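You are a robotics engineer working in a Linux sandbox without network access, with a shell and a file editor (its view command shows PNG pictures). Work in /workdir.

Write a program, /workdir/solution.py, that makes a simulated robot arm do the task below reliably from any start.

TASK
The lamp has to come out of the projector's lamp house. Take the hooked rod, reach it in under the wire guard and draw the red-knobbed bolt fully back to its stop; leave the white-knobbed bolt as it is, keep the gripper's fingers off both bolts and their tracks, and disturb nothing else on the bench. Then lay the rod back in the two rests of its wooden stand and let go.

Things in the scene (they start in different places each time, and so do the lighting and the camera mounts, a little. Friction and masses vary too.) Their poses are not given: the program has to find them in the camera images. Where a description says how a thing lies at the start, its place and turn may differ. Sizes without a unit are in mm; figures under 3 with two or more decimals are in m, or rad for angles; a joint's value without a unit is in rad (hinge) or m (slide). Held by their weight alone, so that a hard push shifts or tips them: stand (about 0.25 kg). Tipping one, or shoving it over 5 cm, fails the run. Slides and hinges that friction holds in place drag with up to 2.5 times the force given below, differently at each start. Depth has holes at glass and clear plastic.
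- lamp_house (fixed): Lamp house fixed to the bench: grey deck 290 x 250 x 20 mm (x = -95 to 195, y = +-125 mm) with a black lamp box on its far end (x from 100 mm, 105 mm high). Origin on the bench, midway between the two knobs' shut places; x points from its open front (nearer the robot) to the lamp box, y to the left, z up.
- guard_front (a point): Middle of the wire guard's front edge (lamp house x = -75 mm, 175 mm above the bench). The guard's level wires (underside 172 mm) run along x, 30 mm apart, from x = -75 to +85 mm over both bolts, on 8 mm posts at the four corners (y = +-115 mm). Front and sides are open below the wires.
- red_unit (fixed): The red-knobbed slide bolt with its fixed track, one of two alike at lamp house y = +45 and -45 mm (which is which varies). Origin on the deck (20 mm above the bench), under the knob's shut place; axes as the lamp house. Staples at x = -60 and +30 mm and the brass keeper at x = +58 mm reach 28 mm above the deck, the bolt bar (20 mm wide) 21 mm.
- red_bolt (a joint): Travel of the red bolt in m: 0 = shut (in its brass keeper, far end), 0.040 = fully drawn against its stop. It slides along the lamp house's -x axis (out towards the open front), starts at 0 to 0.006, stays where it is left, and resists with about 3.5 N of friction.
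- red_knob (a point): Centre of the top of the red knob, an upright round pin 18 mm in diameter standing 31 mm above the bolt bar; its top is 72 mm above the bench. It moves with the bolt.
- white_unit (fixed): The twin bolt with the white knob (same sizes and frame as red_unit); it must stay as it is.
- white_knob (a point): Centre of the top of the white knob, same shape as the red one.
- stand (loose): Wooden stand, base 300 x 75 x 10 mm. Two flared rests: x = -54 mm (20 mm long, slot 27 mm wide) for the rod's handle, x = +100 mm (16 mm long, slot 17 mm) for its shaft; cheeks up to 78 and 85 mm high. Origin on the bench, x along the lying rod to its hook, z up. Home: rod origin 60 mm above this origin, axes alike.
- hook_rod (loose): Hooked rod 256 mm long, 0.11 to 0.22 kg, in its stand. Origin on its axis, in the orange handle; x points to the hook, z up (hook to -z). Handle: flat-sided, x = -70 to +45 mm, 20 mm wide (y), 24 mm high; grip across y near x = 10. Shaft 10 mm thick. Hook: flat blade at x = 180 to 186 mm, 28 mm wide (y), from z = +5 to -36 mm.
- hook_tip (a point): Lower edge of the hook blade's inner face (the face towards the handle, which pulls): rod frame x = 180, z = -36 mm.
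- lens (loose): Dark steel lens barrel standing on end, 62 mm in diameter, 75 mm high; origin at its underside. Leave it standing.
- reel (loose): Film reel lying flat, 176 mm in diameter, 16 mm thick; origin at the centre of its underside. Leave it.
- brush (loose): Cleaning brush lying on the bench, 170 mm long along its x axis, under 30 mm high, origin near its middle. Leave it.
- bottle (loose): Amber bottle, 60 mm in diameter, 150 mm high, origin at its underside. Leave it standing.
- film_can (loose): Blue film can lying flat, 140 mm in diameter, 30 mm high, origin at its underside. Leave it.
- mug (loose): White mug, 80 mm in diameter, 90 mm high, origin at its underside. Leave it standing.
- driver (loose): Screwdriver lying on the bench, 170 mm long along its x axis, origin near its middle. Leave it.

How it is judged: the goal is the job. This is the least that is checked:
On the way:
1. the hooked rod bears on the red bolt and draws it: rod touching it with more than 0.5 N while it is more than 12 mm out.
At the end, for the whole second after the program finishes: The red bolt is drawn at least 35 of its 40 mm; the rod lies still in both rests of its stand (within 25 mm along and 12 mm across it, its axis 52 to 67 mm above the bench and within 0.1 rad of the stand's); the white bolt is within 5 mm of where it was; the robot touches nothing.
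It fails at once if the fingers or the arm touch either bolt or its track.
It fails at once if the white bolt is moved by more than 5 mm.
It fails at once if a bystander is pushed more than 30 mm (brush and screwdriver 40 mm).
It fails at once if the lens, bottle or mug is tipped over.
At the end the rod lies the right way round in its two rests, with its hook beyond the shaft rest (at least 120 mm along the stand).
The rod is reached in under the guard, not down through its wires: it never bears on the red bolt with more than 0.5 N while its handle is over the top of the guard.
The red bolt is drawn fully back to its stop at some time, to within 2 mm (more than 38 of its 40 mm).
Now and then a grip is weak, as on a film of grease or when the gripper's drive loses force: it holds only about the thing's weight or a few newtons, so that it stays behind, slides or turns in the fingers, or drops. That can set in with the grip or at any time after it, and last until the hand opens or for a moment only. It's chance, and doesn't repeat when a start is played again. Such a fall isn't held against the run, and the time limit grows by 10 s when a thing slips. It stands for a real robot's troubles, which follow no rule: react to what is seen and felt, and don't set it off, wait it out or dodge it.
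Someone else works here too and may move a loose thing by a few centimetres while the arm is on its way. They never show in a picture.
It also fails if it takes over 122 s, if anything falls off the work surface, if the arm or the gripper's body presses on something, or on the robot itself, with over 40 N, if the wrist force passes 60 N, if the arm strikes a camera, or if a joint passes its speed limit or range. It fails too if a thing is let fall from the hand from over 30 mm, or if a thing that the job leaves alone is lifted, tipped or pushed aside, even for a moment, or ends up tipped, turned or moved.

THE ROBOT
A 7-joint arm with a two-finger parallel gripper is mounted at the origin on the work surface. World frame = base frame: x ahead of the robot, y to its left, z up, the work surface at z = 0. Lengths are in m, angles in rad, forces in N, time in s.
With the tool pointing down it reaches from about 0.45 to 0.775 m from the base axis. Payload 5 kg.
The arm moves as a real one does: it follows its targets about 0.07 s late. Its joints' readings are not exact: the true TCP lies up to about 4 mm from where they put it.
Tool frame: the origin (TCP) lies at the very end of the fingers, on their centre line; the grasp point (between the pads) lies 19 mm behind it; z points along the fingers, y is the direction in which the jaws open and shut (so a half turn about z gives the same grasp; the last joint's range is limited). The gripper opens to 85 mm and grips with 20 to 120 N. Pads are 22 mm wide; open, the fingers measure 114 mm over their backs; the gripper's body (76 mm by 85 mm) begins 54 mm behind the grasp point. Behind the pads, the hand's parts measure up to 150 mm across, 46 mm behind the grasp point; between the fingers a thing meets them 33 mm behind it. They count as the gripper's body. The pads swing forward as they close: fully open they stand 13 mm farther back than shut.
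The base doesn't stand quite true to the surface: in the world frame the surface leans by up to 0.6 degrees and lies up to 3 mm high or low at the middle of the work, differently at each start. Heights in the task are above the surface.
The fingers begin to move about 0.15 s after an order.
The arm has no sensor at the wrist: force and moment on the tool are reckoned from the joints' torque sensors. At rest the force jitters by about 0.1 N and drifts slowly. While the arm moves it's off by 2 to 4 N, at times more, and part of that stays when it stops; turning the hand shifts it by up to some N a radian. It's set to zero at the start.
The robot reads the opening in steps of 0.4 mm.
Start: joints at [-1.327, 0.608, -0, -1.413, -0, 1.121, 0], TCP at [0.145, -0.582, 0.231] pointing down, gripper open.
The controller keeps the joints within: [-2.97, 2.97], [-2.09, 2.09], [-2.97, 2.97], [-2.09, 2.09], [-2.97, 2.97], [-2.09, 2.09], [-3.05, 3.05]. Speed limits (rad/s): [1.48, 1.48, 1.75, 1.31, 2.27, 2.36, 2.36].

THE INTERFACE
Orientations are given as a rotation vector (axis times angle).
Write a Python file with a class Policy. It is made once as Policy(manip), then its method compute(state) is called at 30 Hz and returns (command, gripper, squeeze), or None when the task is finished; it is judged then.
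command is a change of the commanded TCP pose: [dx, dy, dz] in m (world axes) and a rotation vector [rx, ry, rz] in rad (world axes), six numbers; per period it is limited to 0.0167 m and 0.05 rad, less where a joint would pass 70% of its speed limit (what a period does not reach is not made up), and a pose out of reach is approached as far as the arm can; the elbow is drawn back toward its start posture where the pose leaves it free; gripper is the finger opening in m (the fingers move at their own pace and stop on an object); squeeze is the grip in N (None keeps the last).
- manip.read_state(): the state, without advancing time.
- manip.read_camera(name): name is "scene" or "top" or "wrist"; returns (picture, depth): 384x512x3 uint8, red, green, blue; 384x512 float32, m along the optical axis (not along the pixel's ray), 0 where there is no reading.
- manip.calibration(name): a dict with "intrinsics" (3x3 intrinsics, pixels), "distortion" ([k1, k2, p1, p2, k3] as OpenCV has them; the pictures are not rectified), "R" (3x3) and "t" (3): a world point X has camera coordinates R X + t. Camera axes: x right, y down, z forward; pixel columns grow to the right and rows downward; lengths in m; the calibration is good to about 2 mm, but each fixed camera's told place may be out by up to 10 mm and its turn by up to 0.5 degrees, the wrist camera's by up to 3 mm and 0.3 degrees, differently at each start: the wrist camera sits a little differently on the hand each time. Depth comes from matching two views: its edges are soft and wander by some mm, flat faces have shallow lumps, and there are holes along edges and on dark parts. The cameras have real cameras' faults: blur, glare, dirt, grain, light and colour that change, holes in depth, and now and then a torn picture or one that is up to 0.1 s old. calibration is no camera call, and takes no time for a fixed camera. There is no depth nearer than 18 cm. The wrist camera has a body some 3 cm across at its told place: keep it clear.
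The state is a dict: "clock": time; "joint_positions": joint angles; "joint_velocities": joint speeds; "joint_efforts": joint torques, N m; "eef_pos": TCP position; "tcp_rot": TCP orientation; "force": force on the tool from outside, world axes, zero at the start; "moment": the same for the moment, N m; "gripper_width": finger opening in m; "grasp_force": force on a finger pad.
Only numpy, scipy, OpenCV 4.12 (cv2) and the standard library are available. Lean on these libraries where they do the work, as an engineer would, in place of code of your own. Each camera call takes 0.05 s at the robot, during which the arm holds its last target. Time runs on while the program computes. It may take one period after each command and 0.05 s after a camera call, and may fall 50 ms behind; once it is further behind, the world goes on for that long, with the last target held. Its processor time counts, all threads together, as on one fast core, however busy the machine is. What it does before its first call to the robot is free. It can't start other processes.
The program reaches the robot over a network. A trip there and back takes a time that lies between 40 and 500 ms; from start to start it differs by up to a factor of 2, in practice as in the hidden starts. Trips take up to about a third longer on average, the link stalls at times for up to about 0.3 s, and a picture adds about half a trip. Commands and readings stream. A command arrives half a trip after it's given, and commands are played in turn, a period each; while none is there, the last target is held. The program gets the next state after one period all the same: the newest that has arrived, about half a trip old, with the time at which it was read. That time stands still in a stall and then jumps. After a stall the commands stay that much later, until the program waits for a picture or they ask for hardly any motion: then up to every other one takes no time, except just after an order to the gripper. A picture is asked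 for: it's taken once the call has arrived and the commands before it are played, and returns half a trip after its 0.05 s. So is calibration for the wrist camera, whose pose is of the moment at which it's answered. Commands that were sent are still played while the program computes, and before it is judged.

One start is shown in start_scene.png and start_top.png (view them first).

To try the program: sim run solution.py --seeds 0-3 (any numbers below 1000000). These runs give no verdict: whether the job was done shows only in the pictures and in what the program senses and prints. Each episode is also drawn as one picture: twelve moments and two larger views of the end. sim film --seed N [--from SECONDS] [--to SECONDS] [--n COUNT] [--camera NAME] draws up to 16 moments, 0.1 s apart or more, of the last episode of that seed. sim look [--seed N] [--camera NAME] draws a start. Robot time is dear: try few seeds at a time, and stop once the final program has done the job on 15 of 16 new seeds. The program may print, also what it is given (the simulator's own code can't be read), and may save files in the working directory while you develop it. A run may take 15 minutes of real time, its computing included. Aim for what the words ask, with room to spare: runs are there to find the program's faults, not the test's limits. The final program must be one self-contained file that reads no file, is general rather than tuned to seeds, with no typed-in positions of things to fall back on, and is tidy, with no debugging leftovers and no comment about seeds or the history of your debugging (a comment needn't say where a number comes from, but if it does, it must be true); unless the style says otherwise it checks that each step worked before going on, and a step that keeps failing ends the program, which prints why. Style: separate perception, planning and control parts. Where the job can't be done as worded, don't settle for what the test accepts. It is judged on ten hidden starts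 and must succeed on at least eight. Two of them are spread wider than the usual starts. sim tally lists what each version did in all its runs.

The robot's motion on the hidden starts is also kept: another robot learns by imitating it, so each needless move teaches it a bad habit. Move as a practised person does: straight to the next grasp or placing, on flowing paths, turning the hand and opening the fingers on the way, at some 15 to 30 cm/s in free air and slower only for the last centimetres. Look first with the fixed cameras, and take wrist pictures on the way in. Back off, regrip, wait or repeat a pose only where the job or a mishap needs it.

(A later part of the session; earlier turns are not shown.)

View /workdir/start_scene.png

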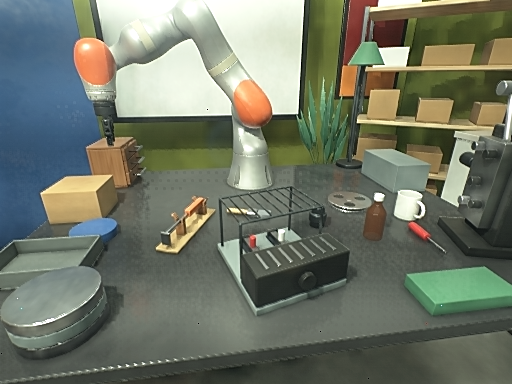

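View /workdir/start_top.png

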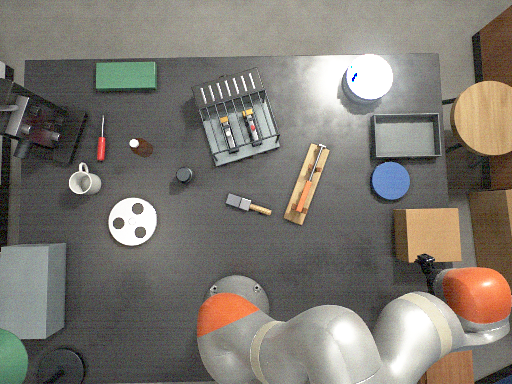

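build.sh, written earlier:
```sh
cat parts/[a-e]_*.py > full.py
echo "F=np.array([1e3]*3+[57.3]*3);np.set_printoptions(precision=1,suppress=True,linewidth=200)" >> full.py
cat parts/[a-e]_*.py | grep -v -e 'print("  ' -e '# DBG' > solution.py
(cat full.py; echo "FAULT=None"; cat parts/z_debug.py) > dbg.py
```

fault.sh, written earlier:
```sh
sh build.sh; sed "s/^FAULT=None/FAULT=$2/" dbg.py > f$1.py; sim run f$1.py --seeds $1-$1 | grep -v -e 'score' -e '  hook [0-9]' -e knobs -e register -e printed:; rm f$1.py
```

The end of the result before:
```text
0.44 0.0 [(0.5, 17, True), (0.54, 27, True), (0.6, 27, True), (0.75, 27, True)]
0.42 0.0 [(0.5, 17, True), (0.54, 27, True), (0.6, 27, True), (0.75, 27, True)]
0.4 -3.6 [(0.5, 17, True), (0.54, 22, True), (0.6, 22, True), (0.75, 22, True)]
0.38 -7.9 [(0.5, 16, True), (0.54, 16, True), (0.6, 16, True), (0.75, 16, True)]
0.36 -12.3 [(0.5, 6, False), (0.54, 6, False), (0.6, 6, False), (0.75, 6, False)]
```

```bash
cd /workdir && sh build.sh && wc solution.py && sed -n 1,520p solution.py
```

```bash
cd /workdir && sed -n 521,1000p solution.py
```

```bash
cd /workdir && sed -n '1001,$p' solution.py; cat fault.sh
```

```text
 1256  7519 59097 solution.py
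"""Draw the lamp house's red bolt with the hooked rod, then lay the rod back in its stand.

Parts: models (the things' shapes), perception (pictures to poses), planning (poses to timed
paths), control (paths to commands) and the job that strings them together.
Poses are 4x4 matrices in the world frame; lengths are in m.
"""
from itertools import product

import cv2
import numpy as np
from scipy import ndimage
from scipy.optimize import least_squares, minimize
from scipy.spatial.transform import Rotation

cv2.setNumThreads(1)
MM = 1e-3
RATE = 30


class Mishap(Exception):
    """A step did not go as planned; the job looks again and carries on."""


def pose(x=0.0, y=0.0, z=0.0, yaw=0.0, pitch=0.0, roll=0.0):
    return poses(np.array([x, y, z, yaw, pitch, roll], float))


def poses(q):
    """Matrices for rows of (x, y, z, yaw, pitch, roll); a positive pitch dips the x axis."""
    T = np.zeros(q.shape[:-1] + (4, 4))
    T[..., :3, :3] = Rotation.from_euler("ZYX", q[..., 3:]).as_matrix()
    T[..., :3, 3] = q[..., :3]
    T[..., 3, 3] = 1
    return T


def coords(T):
    return np.r_[T[:3, 3], Rotation.from_matrix(T[:3, :3]).as_euler("ZYX")]


def apply(T, points):
    return np.asarray(points) @ T[:3, :3].T + T[:3, 3]


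def tcp_pose(state):
    T = pose(*state["eef_pos"])
    T[:3, :3] = Rotation.from_rotvec(np.array(state["tcp_rot"])).as_matrix()
    return T


inv = np.linalg.inv
X, Y, Z, YAW, PITCH, ROLL = range(6)


# ======================================================================================
# Models
# ======================================================================================

class Shape:
    """A union of boxes, each (x0, x1, y0, y1, z0, z1, edge radius, roll) in mm and rad."""

    def __init__(self, *boxes):
        rows = np.array([tuple(b) + (0,) * (8 - len(b)) for b in boxes], float)
        low, high = rows[:, 0:6:2] * MM, rows[:, 1:6:2] * MM
        self.radius = rows[:, 6] * MM
        self.centre = (low + high) / 2
        self.half = (high - low) / 2 - self.radius[:, None]
        self.axes = Rotation.from_euler("x", rows[:, 7:8]).as_matrix()

    def distance(self, points):
        """Signed distance of points given in the shape's frame."""
        q = np.abs((points[None] - self.centre[:, None]) @ self.axes) - self.half[:, None]
        outside = np.linalg.norm(np.maximum(q, 0), axis=2)
        return (outside + np.minimum(q.max(axis=2), 0) - self.radius[:, None]).min(axis=0)


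def rest_boxes(x0, x1, slot, floor):
    """One rest of the stand: its pillar, two upright cheeks and their flares."""
    h = slot / 2
    boxes = [(x0, x1, -h - 5, h + 5, 10, floor)]
    for s in (-1, 1):
        y, flare = s * (h + 2.5), s * (h + 8)
        boxes.append((x0, x1, y - 2.5, y + 2.5, floor, floor + 14))
        boxes.append((x0, x1, flare - 2.5, flare + 2.5, floor + 10.5, floor + 30.5, 0, -s * 0.65))
    return boxes


STAND = Shape((-105, 195, -37.5, 37.5, 0, 10), *rest_boxes(-64, -44, 27, 48), *rest_boxes(92, 108, 17, 55))
ROD = Shape((-70, 45, -10, 10, -12, 12, 2), (35, 185, -5, 5, -5, 5, 5), (180, 186, -14, 14, -36, 5))
HOUSE = Shape((-95, 195, -125, 125, 0, 20), (100, 195, -125, 125, 0, 105))

GUARD = np.array([(x, y, 175) for x in range(-75, 86, 10) for y in range(-115, 116, 10)]
                 + [(x, y, z) for x in (-75, 85) for y in (-115, 115) for z in range(20, 175, 8)]) * MM


def hand_shape(opening):
    """Fingers, knuckles, body, camera with its bracket and the arm's wrist, in the tool frame."""
    h = opening / 2 / MM
    span = max(h + 33, 64)
    return Shape((-12, 12, h, h + 15, -45, 0), (-12, 12, -h - 15, -h, -45, 0), (-20, 20, -span, span, -95, -42, 12),
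                 (-38, 38, -43, 43, -170, -73, 10), (65, 99, 8, 42, -159, -125, 8), (0, 82, 0, 35, -170, -140),
                 (-55, 55, -55, 55, -260, -165, 20), (-85, 85, -85, 85, -390, -215, 80))


ROD_HOME = pose(z=0.060)              # the rod in the stand's frame
TIP = pose(0.180, 0, -0.036)          # the hook's tip in the rod's frame
PADS = pose(z=-0.019, roll=np.pi)     # the grasp point in the tool frame, with z towards the wrist
BOLT_Y, BOLT_TRAVEL = 0.045, 0.040
KNOB_RADIUS, KNOB_TOP = 0.009, 0.072
GUARD_FRONT, GUARD_SIDE, GUARD_UNDERSIDE = -0.075, 0.115, 0.172

# Plans as seen from above: (lowest, highest, weight, rectangles, cut-outs), in mm.
HOUSE_PLAN = [
    (90, 120, 1.0, [(105, 190, -115, 115)], []),
    (125, 200, 0.7, [(-80, 90, -120, 120)], []),
    (-20, 35, 1.0, [(-125, 225, -160, 160)], [(-95, 205, -135, 135)]),
]
STAND_PLAN = [
    (45, 95, 1.0, [(-64, -44, -27, 27), (92, 108, -23, 23)], [(-70, 190, -8, 8)]),
    (5, 20, 1.0, [(-105, 195, -36, 36)], [(-75, 190, -14, 14), (-70, -38, -40, 40), (86, 114, -40, 40)]),
    (-15, 5, 1.0, [(-120, 210, -54, 54)], [(-107, 197, -40, 40)]),
]
LOADED_STAND_PLAN = STAND_PLAN + [(50, 85, 1.5, [(-70, 45, -9, 9), (45, 183, -4, 4)], [])]


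# ======================================================================================
# Perception
# ======================================================================================

class Camera:
    """Lens model of one camera, with the ray of each pixel."""

    def __init__(self, calibration):
        self.K = np.array(calibration["intrinsics"], float)
        self.distortion = np.array(calibration["distortion"], float)
        to_camera = pose(*calibration["t"])
        to_camera[:3, :3] = calibration["R"]
        self.pose = inv(to_camera)
        size = (512, 384)
        x, y = cv2.initInverseRectificationMap(self.K, self.distortion, np.eye(3), np.eye(3), size, cv2.CV_32FC1)
        self.rays = np.dstack([x, y, np.ones_like(x)])

    def project(self, points):
        """Pixels of points given in the camera's frame."""
        zero = np.zeros(3)
        return cv2.projectPoints(np.asarray(points, float), zero, zero, self.K, self.distortion)[0][:, 0]


class View:
    """One picture with the world point of each pixel."""

    def __init__(self, camera, camera_pose, picture, depth):
        self.camera, self.pose, self.picture, self.depth = camera, camera_pose, picture, depth
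        self.points = apply(camera_pose, camera.rays * depth[..., None])
        self.valid = depth > 0
        filled = np.where(self.valid, depth, cv2.medianBlur(depth, 3))
        step = cv2.morphologyEx(filled, cv2.MORPH_GRADIENT, np.ones((3, 3)))
        self.solid = self.valid & (step < 0.03 * depth)   # leaves out the smear along edges

    def bench(self):
        """The work surface's frame: the world frame, leaned and lifted onto the surface."""
        p = self.points[::4, ::4][self.solid[::4, ::4]]
        p = p[(np.abs(p[:, 2]) < 0.03) & (p[:, 0] > 0.1) & (p[:, 0] < 0.95) & (np.abs(p[:, 1]) < 0.7)]
        if len(p) < 300:
            raise Mishap("the bench is not in view")
        A = np.c_[p[:, :2], np.ones(len(p))]
        start = [0, 0, np.percentile(p[:, 2], 40)]
        a, b, c = least_squares(lambda w: A @ w - p[:, 2], start, jac=lambda w: A.copy(), loss="cauchy",
                                f_scale=0.002).x
        return pose(z=c, pitch=-a, roll=b)

    def in_frame(self, frame, mask):
        return apply(inv(frame), self.points[mask])

    def pixels(self, points):
        return self.camera.project(apply(inv(self.pose), points))


def match_plan(points, plan, centre, span, yaws, cell):
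    """Best (x, y, yaw) of a plan among points in the bench frame, and its score (1 at most)."""
    reach = int(max(np.hypot(max(-r[0], r[1]), r[3]) for layer in plan for r in layer[3]) * MM / cell) + 1
    corner = np.asarray(centre) - span - reach * cell
    size = (2 * np.asarray(span) / cell).astype(int) + 2 * reach + 1
    ij = np.rint((points[:, :2] - corner) / cell).astype(int)
    inside = ((ij >= 0) & (ij < size)).all(axis=1)
    height = np.full(size, -1.0, np.float32)
    np.maximum.at(height, tuple(ij[inside].T), points[inside, 2].astype(np.float32))
    agree = np.dstack([np.where((height > lo * MM) & (height < hi * MM), 1, -1) * (height > -1)
                       for lo, hi, *_ in plan]).astype(np.float32)
    best = (-np.inf,)
    for yaw in yaws:
        turn = pose(yaw=yaw)[:2, :2] * MM / cell
        template = []
        for _, _, weight, rectangles, cutouts in plan:
            layer = np.zeros((2 * reach + 1,) * 2, np.float32)
            for value, group in ((1, rectangles), (0, cutouts)):
                for x0, x1, y0, y1 in group:
                    outline = np.array([(x0, y0), (x1, y0), (x1, y1), (x0, y1)]) @ turn.T + reach
                    cv2.fillConvexPoly(layer, np.rint(outline[:, ::-1] * 16).astype(np.int32), value, shift=4)
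            template.append(layer * weight / max(layer.sum(), 1))
        _, score, _, (j, i) = cv2.minMaxLoc(cv2.matchTemplate(agree, np.dstack(template), cv2.TM_CCORR))
        best = max(best, (score, *(corner + (np.array([i, j]) + reach) * cell), yaw))
    return pose(best[1], best[2], yaw=best[3]), best[0] / sum(layer[2] for layer in plan)


def fit_shape(shape, start, points, free, gates, noise):
    """Refine a pose so that the points near the shape lie on it; also returns how many do."""
    local = apply(inv(start), points)
    local = local[(np.abs(local) < 0.3).all(axis=1)]
    q = np.zeros(6)

    def distances(values, p):
        q[free] = values
        return shape.distance(apply(inv(poses(q)), p))

    values = q[free]
    local = local[distances(values, local) < 2 * gates[0]]
    for gate in gates:
        near = local[np.abs(distances(values, local)) < gate]
        if len(near) < 10:
            return start, 0
        near = near[::len(near) // 700 + 1]
        values = least_squares(distances, values, args=(near,), loss="cauchy", f_scale=max(noise, gate / 4),
                               x_scale=np.array([1, 1, 1, 8, 8, 40])[free], max_nfev=10, xtol=1e-3).x
    count = np.count_nonzero(np.abs(distances(values, local)) < 2 * noise)
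    return start @ poses(q), count


NO_DEPTH = 0.182
WORK_CENTRE, WORK_SPAN = (0.5, 0.0), (0.35, 0.6)


def survey(top):
    """Rough poses of the lamp house and the loaded stand, from the top camera."""
    bench = top.bench()
    points = top.in_frame(bench, top.valid)
    house, house_score = match_plan(points, HOUSE_PLAN, WORK_CENTRE, WORK_SPAN, np.radians(range(-80, 81, 8)), 0.010)
    stand, stand_score = match_plan(points, LOADED_STAND_PLAN, WORK_CENTRE, WORK_SPAN,
                                    np.radians(range(-90, 91, 6)), 0.007)
    if house_score < 0.3 or stand_score < 0.3:
        raise Mishap("the lamp house or the rod's stand is not to be seen")
    return bench @ house, bench @ stand


def onto(bench, T):
    """The pose that stands on the bench at the place and turn of T."""
    x, y, _, yaw, _, _ = coords(inv(bench) @ T)
    return bench @ pose(x, y, yaw=yaw)


def locate_house(view, rough):
    """The lamp house's pose as this camera sees it."""
    house = onto(view.bench(), rough)
    p = view.in_frame(house, view.solid)
    p = p[(p[:, Z] > 0.030) & (p[:, Z] < 0.115) & (p[:, X] > 0.06) & (p[:, X] < 0.25) & (np.abs(p[:, Y]) < 0.17)]
    shift, count = fit_shape(HOUSE, pose(), p, [X, Y, YAW], (0.03, 0.015, 0.006), 0.002)
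    if count < 300:
        raise Mishap("the lamp box is not where it was seen")
    p = view.in_frame(house @ shift, view.valid)
    lid = p[(np.abs(p[:, Z] - 0.105) < 0.008) & (np.abs(p[:, X] - 0.15) < 0.035) & (np.abs(p[:, Y]) < 0.18)]
    return house @ shift @ pose(y=np.percentile(lid[:, Y], (0.5, 99.5)).mean())


def redness(view, house, side):
    """How red the reddest few pixels at one knob are."""
    places = [(x, side * BOLT_Y + y, z) for x in np.arange(-0.012, 0.011, 0.002)
              for y in np.arange(-0.010, 0.011, 0.002) for z in (0.058, 0.065, KNOB_TOP)]
    u, v = np.unique(np.rint(view.pixels(apply(house, places))).astype(int), axis=0).T
    r, g, b = cv2.GaussianBlur(view.picture, (3, 3), 0)[v.clip(0, 383), u.clip(0, 511)].astype(float).T
    return np.sort((r - g - np.abs(g - b)) / (r + 60))[-5:].mean()


def red_side(sightings):
    """+1 if the red knob is the left one, else -1, from pairs of a view and its house pose."""
    lead = sum(redness(view, house, 1) - redness(view, house, -1) for view, house in sightings)
    if abs(lead) < 0.08:
        raise Mishap("the red knob cannot be told from the white one")
    return np.sign(lead)


def locate_knob(view, house, side):
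    """Centre (x, y) of a knob in the lamp house's frame; None if it is hidden."""
    p = view.in_frame(house, view.solid)
    p = p[(p[:, Z] > 0.052) & (p[:, Z] < 0.069) & (np.abs(p[:, Y] - side * BOLT_Y) < 0.018)
          & (p[:, X] > -0.055) & (p[:, X] < 0.018)]
    if len(p) < 10:
        return None
    towards = apply(inv(house), view.pose[:3, 3])[:2]
    x, y = np.median(p[:, :2], axis=0) - 0.85 * KNOB_RADIUS * towards / np.linalg.norm(towards)
    return np.array([x, y])


def centre_on_knobs(view, house):
    """The lamp house's pose, shifted sideways to agree with the knobs that can be seen."""
    knobs = {side: locate_knob(view, house, side) for side in (1, -1)}
    errors = [knob[Y] - side * BOLT_Y for side, knob in knobs.items() if knob is not None]
    return house @ pose(y=np.mean(errors)) if errors else house


def locate_hook(view, house, rod):
    """The hook's tip in the lamp house's frame, sought near that of `rod`; None if not seen."""
    p = view.in_frame(house, view.valid)
    p = apply(inv(rod) @ house, p[(p[:, Z] > KNOB_TOP + 0.004) & (p[:, Z] < 0.155) & (p[:, X] < 0.07)])
    p = p[(np.abs(p - (0.186, 0, -0.016)) < (0.03, 0.03, 0.045)).all(axis=1)]
    if len(p) < 15:
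        return None
    face = np.abs(p[:, None, X] - p[None, :, X]) < 0.0035
    p = p[face[face.sum(axis=1).argmax()]]
    if len(p) < 15:
        return None
    left, right = np.percentile(p[:, Y], (98, 2))
    y = (left + right) / 2 if left - right > 0.016 else np.clip(0, left - 0.011, right + 0.011)
    tip = (np.median(p[:, X]) - 0.006, y, np.percentile(p[:, Z], 2) - 0.003)
    return apply(inv(house) @ rod, tip)


def stand_unmoved(view, stand):
    """Whether the shaft's rest and the base's edges are still where they were."""
    p = view.in_frame(stand, view.solid)
    p = p[np.abs(p[:, Y]) < 0.048]
    cheeks = p[(np.abs(p[:, Z] - 0.079) < 0.011) & (np.abs(p[:, X] - 0.1) < 0.05) & (np.abs(p[:, Y]) > 0.009)]
    base = p[(np.abs(p[:, Z] - 0.01) < 0.002) & (np.abs(p[:, X] - 0.045) < 0.14)]
    return (min(len(cheeks), len(base)) > 100 and np.percentile(np.abs(STAND.distance(cheeks)), 90) < 0.0018
            and np.percentile(np.abs(base[:, Y]), 99) < 0.039)


def locate_stand(view, bench, rough):
    """The stand's pose in a wrist picture; it may have been moved by some centimetres."""
    points = view.in_frame(bench, view.solid)[::2]
    x, y, _, yaw, _, _ = coords(inv(bench) @ rough)
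    stand, score = match_plan(points, STAND_PLAN, (x, y), (0.08, 0.08), yaw + np.radians(range(-24, 25, 3)), 0.004)
    stand, count = fit_shape(STAND, stand, points[points[:, Z] > 0.006], [X, Y, YAW], (0.006, 0.003), 0.001)
    if score < 0.2 or count < 800:
        raise Mishap("the stand is not to be seen")
    return bench @ stand


def locate_rod_in_stand(view, stand):
    """The rod's pose in a wrist picture of the stand; None if it does not lie upright in its rests."""
    p = view.in_frame(stand, view.solid)
    p = p[(p[:, Z] > 0.056) & (p[:, Z] < 0.080) & (np.abs(p[:, Y]) < 0.018) & (np.abs(p[:, X] - 0.05) < 0.2)]
    p = p[STAND.distance(p) > 0.003]
    handle = p[(p[:, Z] > 0.069) & (p[:, X] < 0.088)]
    if len(handle) < 200:
        return None
    start = pose(np.percentile(handle[:, X], 99) - 0.045, np.median(handle[:, Y])) @ ROD_HOME
    rod, count = fit_shape(ROD, start, p, [X, Y, Z, YAW], (0.005, 0.003), 0.001)
    return stand @ rod if count > 0.8 * len(p) and abs(rod[Z, 3] - ROD_HOME[Z, 3]) < 0.002 else None


def handle_candidates(view, mask):
    """Rod poses that the orange blobs of about a handle's length suggest, either way round.

    Several colour bands are tried: the wooden things are nearly orange, and glare turns orange to yellow.
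    """
    hue, saturation, _ = cv2.split(cv2.cvtColor(cv2.GaussianBlur(view.picture, (5, 5), 0), cv2.COLOR_RGB2HSV))
    for max_hue, min_saturation in ((11, 110), (13, 80), (16, 110), (19, 50), (25, 130), (32, 95), (32, 45)):
        orange = mask & ((hue <= max_hue) | (hue > 176)) & (saturation > min_saturation)
        blobs = cv2.morphologyEx(orange.astype(np.uint8), cv2.MORPH_CLOSE, np.ones((3, 3)))
        _, labels, stats, _ = cv2.connectedComponentsWithStats(cv2.morphologyEx(blobs, cv2.MORPH_OPEN, np.ones((5, 5))))
        for label in 1 + np.flatnonzero(stats[1:, cv2.CC_STAT_AREA] > 150):
            blob = view.points[(labels == label) & orange]
            centre = blob.mean(axis=0)
            axis = np.linalg.svd(blob - centre, full_matrices=False)[2][0]
            if 0.04 < np.ptp(np.percentile((blob - centre) @ axis, (1, 99))) < 0.14:
                for d in (axis, -axis):
                    front = centre + d * np.percentile((blob - centre) @ d, 99)
                    yield pose(*front, np.arctan2(d[Y], d[X]), -np.arcsin(d[Z])) @ pose(-0.047, 0, -0.010)


def find_rod(view, bench, stand, house):
    """The rod's pose wherever it lies; None if it is not in view."""
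    height = apply(inv(bench), view.points)[..., Z]
    loose = view.solid & (height > 0.007) & (height < 0.16)
    for shape, frame in ((STAND, stand), (HOUSE, house)):
        loose[loose] = shape.distance(view.in_frame(frame, loose)) > 0.004
    points = view.points[loose]

    def support(rod):
        """Number of 5 mm pieces of the rod that are seen where they should be."""
        p = apply(inv(rod), points)
        p = p[np.hypot(p[:, Y], p[:, Z]) < 0.02]
        return len(np.unique(p[np.abs(ROD.distance(p)) < 0.004, X] // 0.005))

    start = max(handle_candidates(view, loose), key=support, default=None)
    if start is None:
        return None
    p = apply(inv(start), points)
    points = points[(np.hypot(p[:, Y], p[:, Z]) < 0.045) & (p[:, X] > -0.085) & (p[:, X] < 0.2)]
    fits = [fit_shape(ROD, start @ pose(roll=k * np.pi / 2), points, list(range(6)), (0.006, 0.003), 0.001)[0]
            for k in range(4)]
    rim = view.points[view.valid & ~view.solid]       # the blade is so thin that it is nearly all edge
    p = apply(inv(fits[0]), rim)
    rim = rim[(np.abs(p[:, X] - 0.183) < 0.012) & (np.hypot(p[:, Y], p[:, Z]) < 0.045)]
    points = np.vstack([points, rim, rim])
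    scores = np.array([np.maximum(1 - np.abs(ROD.distance(apply(inv(T), points))) / 0.003, 0).sum() for T in fits])
    rod = fits[np.argmax(scores * (1, 0.99, 0.98, 0.99))]     # upright, unless the blade tells otherwise
    return rod if support(rod) >= 30 else None


def obstacles_round(view, bench, rod):
    """Points of the things round a lying rod, with the space hidden behind them filled in."""
    p = view.points[view.solid]
    p = p[(np.linalg.norm((p - rod[:3, 3])[:, :2], axis=1) < 0.25) & (apply(inv(bench), p)[:, Z] > 0.007)]
    p = thinned(p[ROD.distance(apply(inv(rod), p)) > 0.008])
    tall = p[(p[:, Z] > 0.025) & (p[:, Z] < 0.13)]
    rays = tall - view.pose[:3, 3]
    hidden = np.vstack([tall + rays * (drop / -rays[:, Z:]) for drop in np.arange(0.008, 0.1, 0.008)])
    return thinned(np.vstack([p, hidden[hidden[:, Z] > 0.015]]))


def thinned(points, cell=0.004):
    return points[np.unique(np.rint(points / cell) @ (1e6, 1e3, 1), return_index=True)[1]]


def clutter(top, house_from_top, house, stand):
    """What the first view from above showed standing round the stand."""
    p = top.in_frame(house_from_top, top.solid)
    p = apply(house, np.vstack([p[(p[:, Z] > 0.015) & (p[:, Z] < 0.2)], GUARD]))
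    local = apply(inv(stand), p)
    beside = (np.abs(local[:, Y]) > 0.06) | (np.abs(local[:, X] - 0.045) > 0.18)
    return p[beside & (np.linalg.norm(local, axis=1) < 0.5)]


def camera_shift(view, stand, rod):
    """Correction of a fixed camera's told pose, from the loaded stand, whose pose is known."""
    seen = onto(view.bench(), stand)
    p = view.in_frame(seen, view.valid)
    p = p[(p[:, Z] > 0.006) & (p[:, Z] < 0.05) & (np.abs(p[:, Y]) < 0.07) & (np.abs(p[:, X] - 0.045) < 0.19)]
    upright = p[(p[:, Z] > 0.018) & (np.abs(p[:, Y]) < 0.04), X]
    faces = np.array([-0.044, 0.108, 0.186 + (inv(stand) @ rod)[X, 3]])
    if apply(inv(seen), view.pose[:3, 3])[X] < 0:
        faces -= (0.020, 0.016, 0.006)
    shifts = np.arange(-0.03, 0.03, 0.001)
    gaps = np.abs(upright[:, None, None] - shifts[:, None] - faces).min(axis=2)
    votes = np.maximum(1 - gaps / 0.004, 0).sum(axis=0)
    dx = shifts[votes.argmax()]
    shift, count = fit_shape(STAND, pose(dx), p, [Y], (0.02, 0.01, 0.005), 0.002)
    if votes.max() < 25 or np.abs(shift[:2, 3]).max() > 0.02:
        return np.eye(4)
    return stand @ inv(seen @ shift)


def too_near(view):
    """Mask of what is too near the wrist camera for depth: the fingers and what they hold."""
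    return cv2.medianBlur((view.depth < NO_DEPTH).astype(np.uint8), 5)


def mount_offset(view, mount, opening):
    """Error of the wrist camera's told place along the jaws' direction, from the open fingers."""
    rows = [int(view.camera.project(apply(inv(mount), [(x, 0, -0.013)]))[0, 1]) for x in (0.014, -0.004)]
    middle = int(view.camera.project(apply(inv(mount), [(0, 0, -0.013)]))[0, 0])
    columns = np.flatnonzero(too_near(view)[min(rows):max(rows)].sum(axis=0) >= 5)
    left, right = columns[columns < middle], columns[columns > middle]
    if not len(left) or not len(right):
        return 0.0
    a, b = view.camera.rays[rows[0], [left.max(), right.min()], 0]
    offset = -(a + b) / 2 / (b - a) * opening - mount[Y, 3]
    return offset if abs(offset) < 0.005 else 0.0


class Silhouette:
    """Compares the held rod's outline in a wrist picture with that of a pose in the hand."""

    SECTION = ((-10, -10), (-8, -12), (8, -12), (10, -10), (10, 10), (8, 12), (-8, 12), (-10, 10))
    HANDLE = np.array([(x, y, z) for x, (y, z) in product((-70, 45), SECTION)]) * MM
    RING = np.array([(0, np.cos(a), np.sin(a)) for a in np.arange(16) * np.pi / 8]) * 0.005

    def __init__(self, view, mount):
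        self.K, self.from_tool = view.camera.K, inv(mount)
        finger_row = int(view.camera.project(apply(self.from_tool, [(0.013, 0, 0)]))[0, 1])
        near = cv2.undistort(too_near(view), self.K, view.camera.distortion)[:finger_row]
        crossed = np.flatnonzero(near[:finger_row * 2 // 3].sum(axis=1) > 250)   # by the guard's front bar
        self.window = np.s_[crossed.max() + 10 if len(crossed) else 0:finger_row, 90:245]
        self.size = near.shape
        self.seen = cv2.GaussianBlur(near * 255, (5, 5), 0)[self.window]

    def mismatch(self, rod_in_tool):
        """Area in which the two outlines differ, as a share of their mean area."""
        T = self.from_tool @ rod_in_tool
        end = np.clip((NO_DEPTH - T[Z, 3]) / T[Z, X], 0.046, 0.18) if T[Z, X] > 0 else 0.18
        drawn = np.zeros(self.size, np.uint8)
        for part in (self.HANDLE, np.vstack([self.RING + (0.045, 0, 0), self.RING + (end, 0, 0)])):
            p = apply(T, part) @ self.K.T
            hull = cv2.convexHull(np.rint(16 * p[:, :2] / np.maximum(p[:, 2:], 0.02)).astype(np.int32))
            cv2.fillConvexPoly(drawn, hull, 255, cv2.LINE_AA, 4)
        drawn = drawn[self.window]
        total = cv2.norm(drawn, cv2.NORM_L1) + cv2.norm(self.seen, cv2.NORM_L1)
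        return 2 * cv2.norm(drawn, self.seen, cv2.NORM_L1) / max(total, 1)


def locate_rod_in_hand(view, mount, expected):
    """The rod's pose in the tool frame, after sliding or turning between the pads, and the misfit.

    The pose is None if nothing is there.
    """
    outline = Silhouette(view, mount)
    if np.count_nonzero(outline.seen > 127) < 150:
        return None, 1.0

    def slipped(s):
        """s: mm forward, mm up, degrees of droop and mm sideways, which takes up the mount's error."""
        return PADS @ pose(s[0] * MM, s[3] * MM, s[1] * MM, pitch=np.radians(s[2])) @ inv(PADS) @ expected

    def cost(s):
        return outline.mismatch(slipped(s)) + 0.004 * s[3] ** 2 + 0.0003 * abs(s[0])

    def polish(s):
        simplex = np.vstack([s, s + np.diag([4.0, 3.0, 3.0, -0.7])])
        return minimize(cost, s, method="Nelder-Mead", options=dict(initial_simplex=simplex, xatol=0.2, fatol=0.002))

    best = polish(np.zeros(4))
    if best.fun > 0.09:
        grid = np.mgrid[-30:61:15, -21:8:7, -24:57:8, 0:1].reshape(4, -1).T.astype(float)
        best = min([best] + [polish(s) for s in sorted(grid, key=cost)[:3]], key=lambda result: result.fun)
    return slipped(best.x * (1, 1, 1, 0)), best.fun


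# ======================================================================================
# Planning
```

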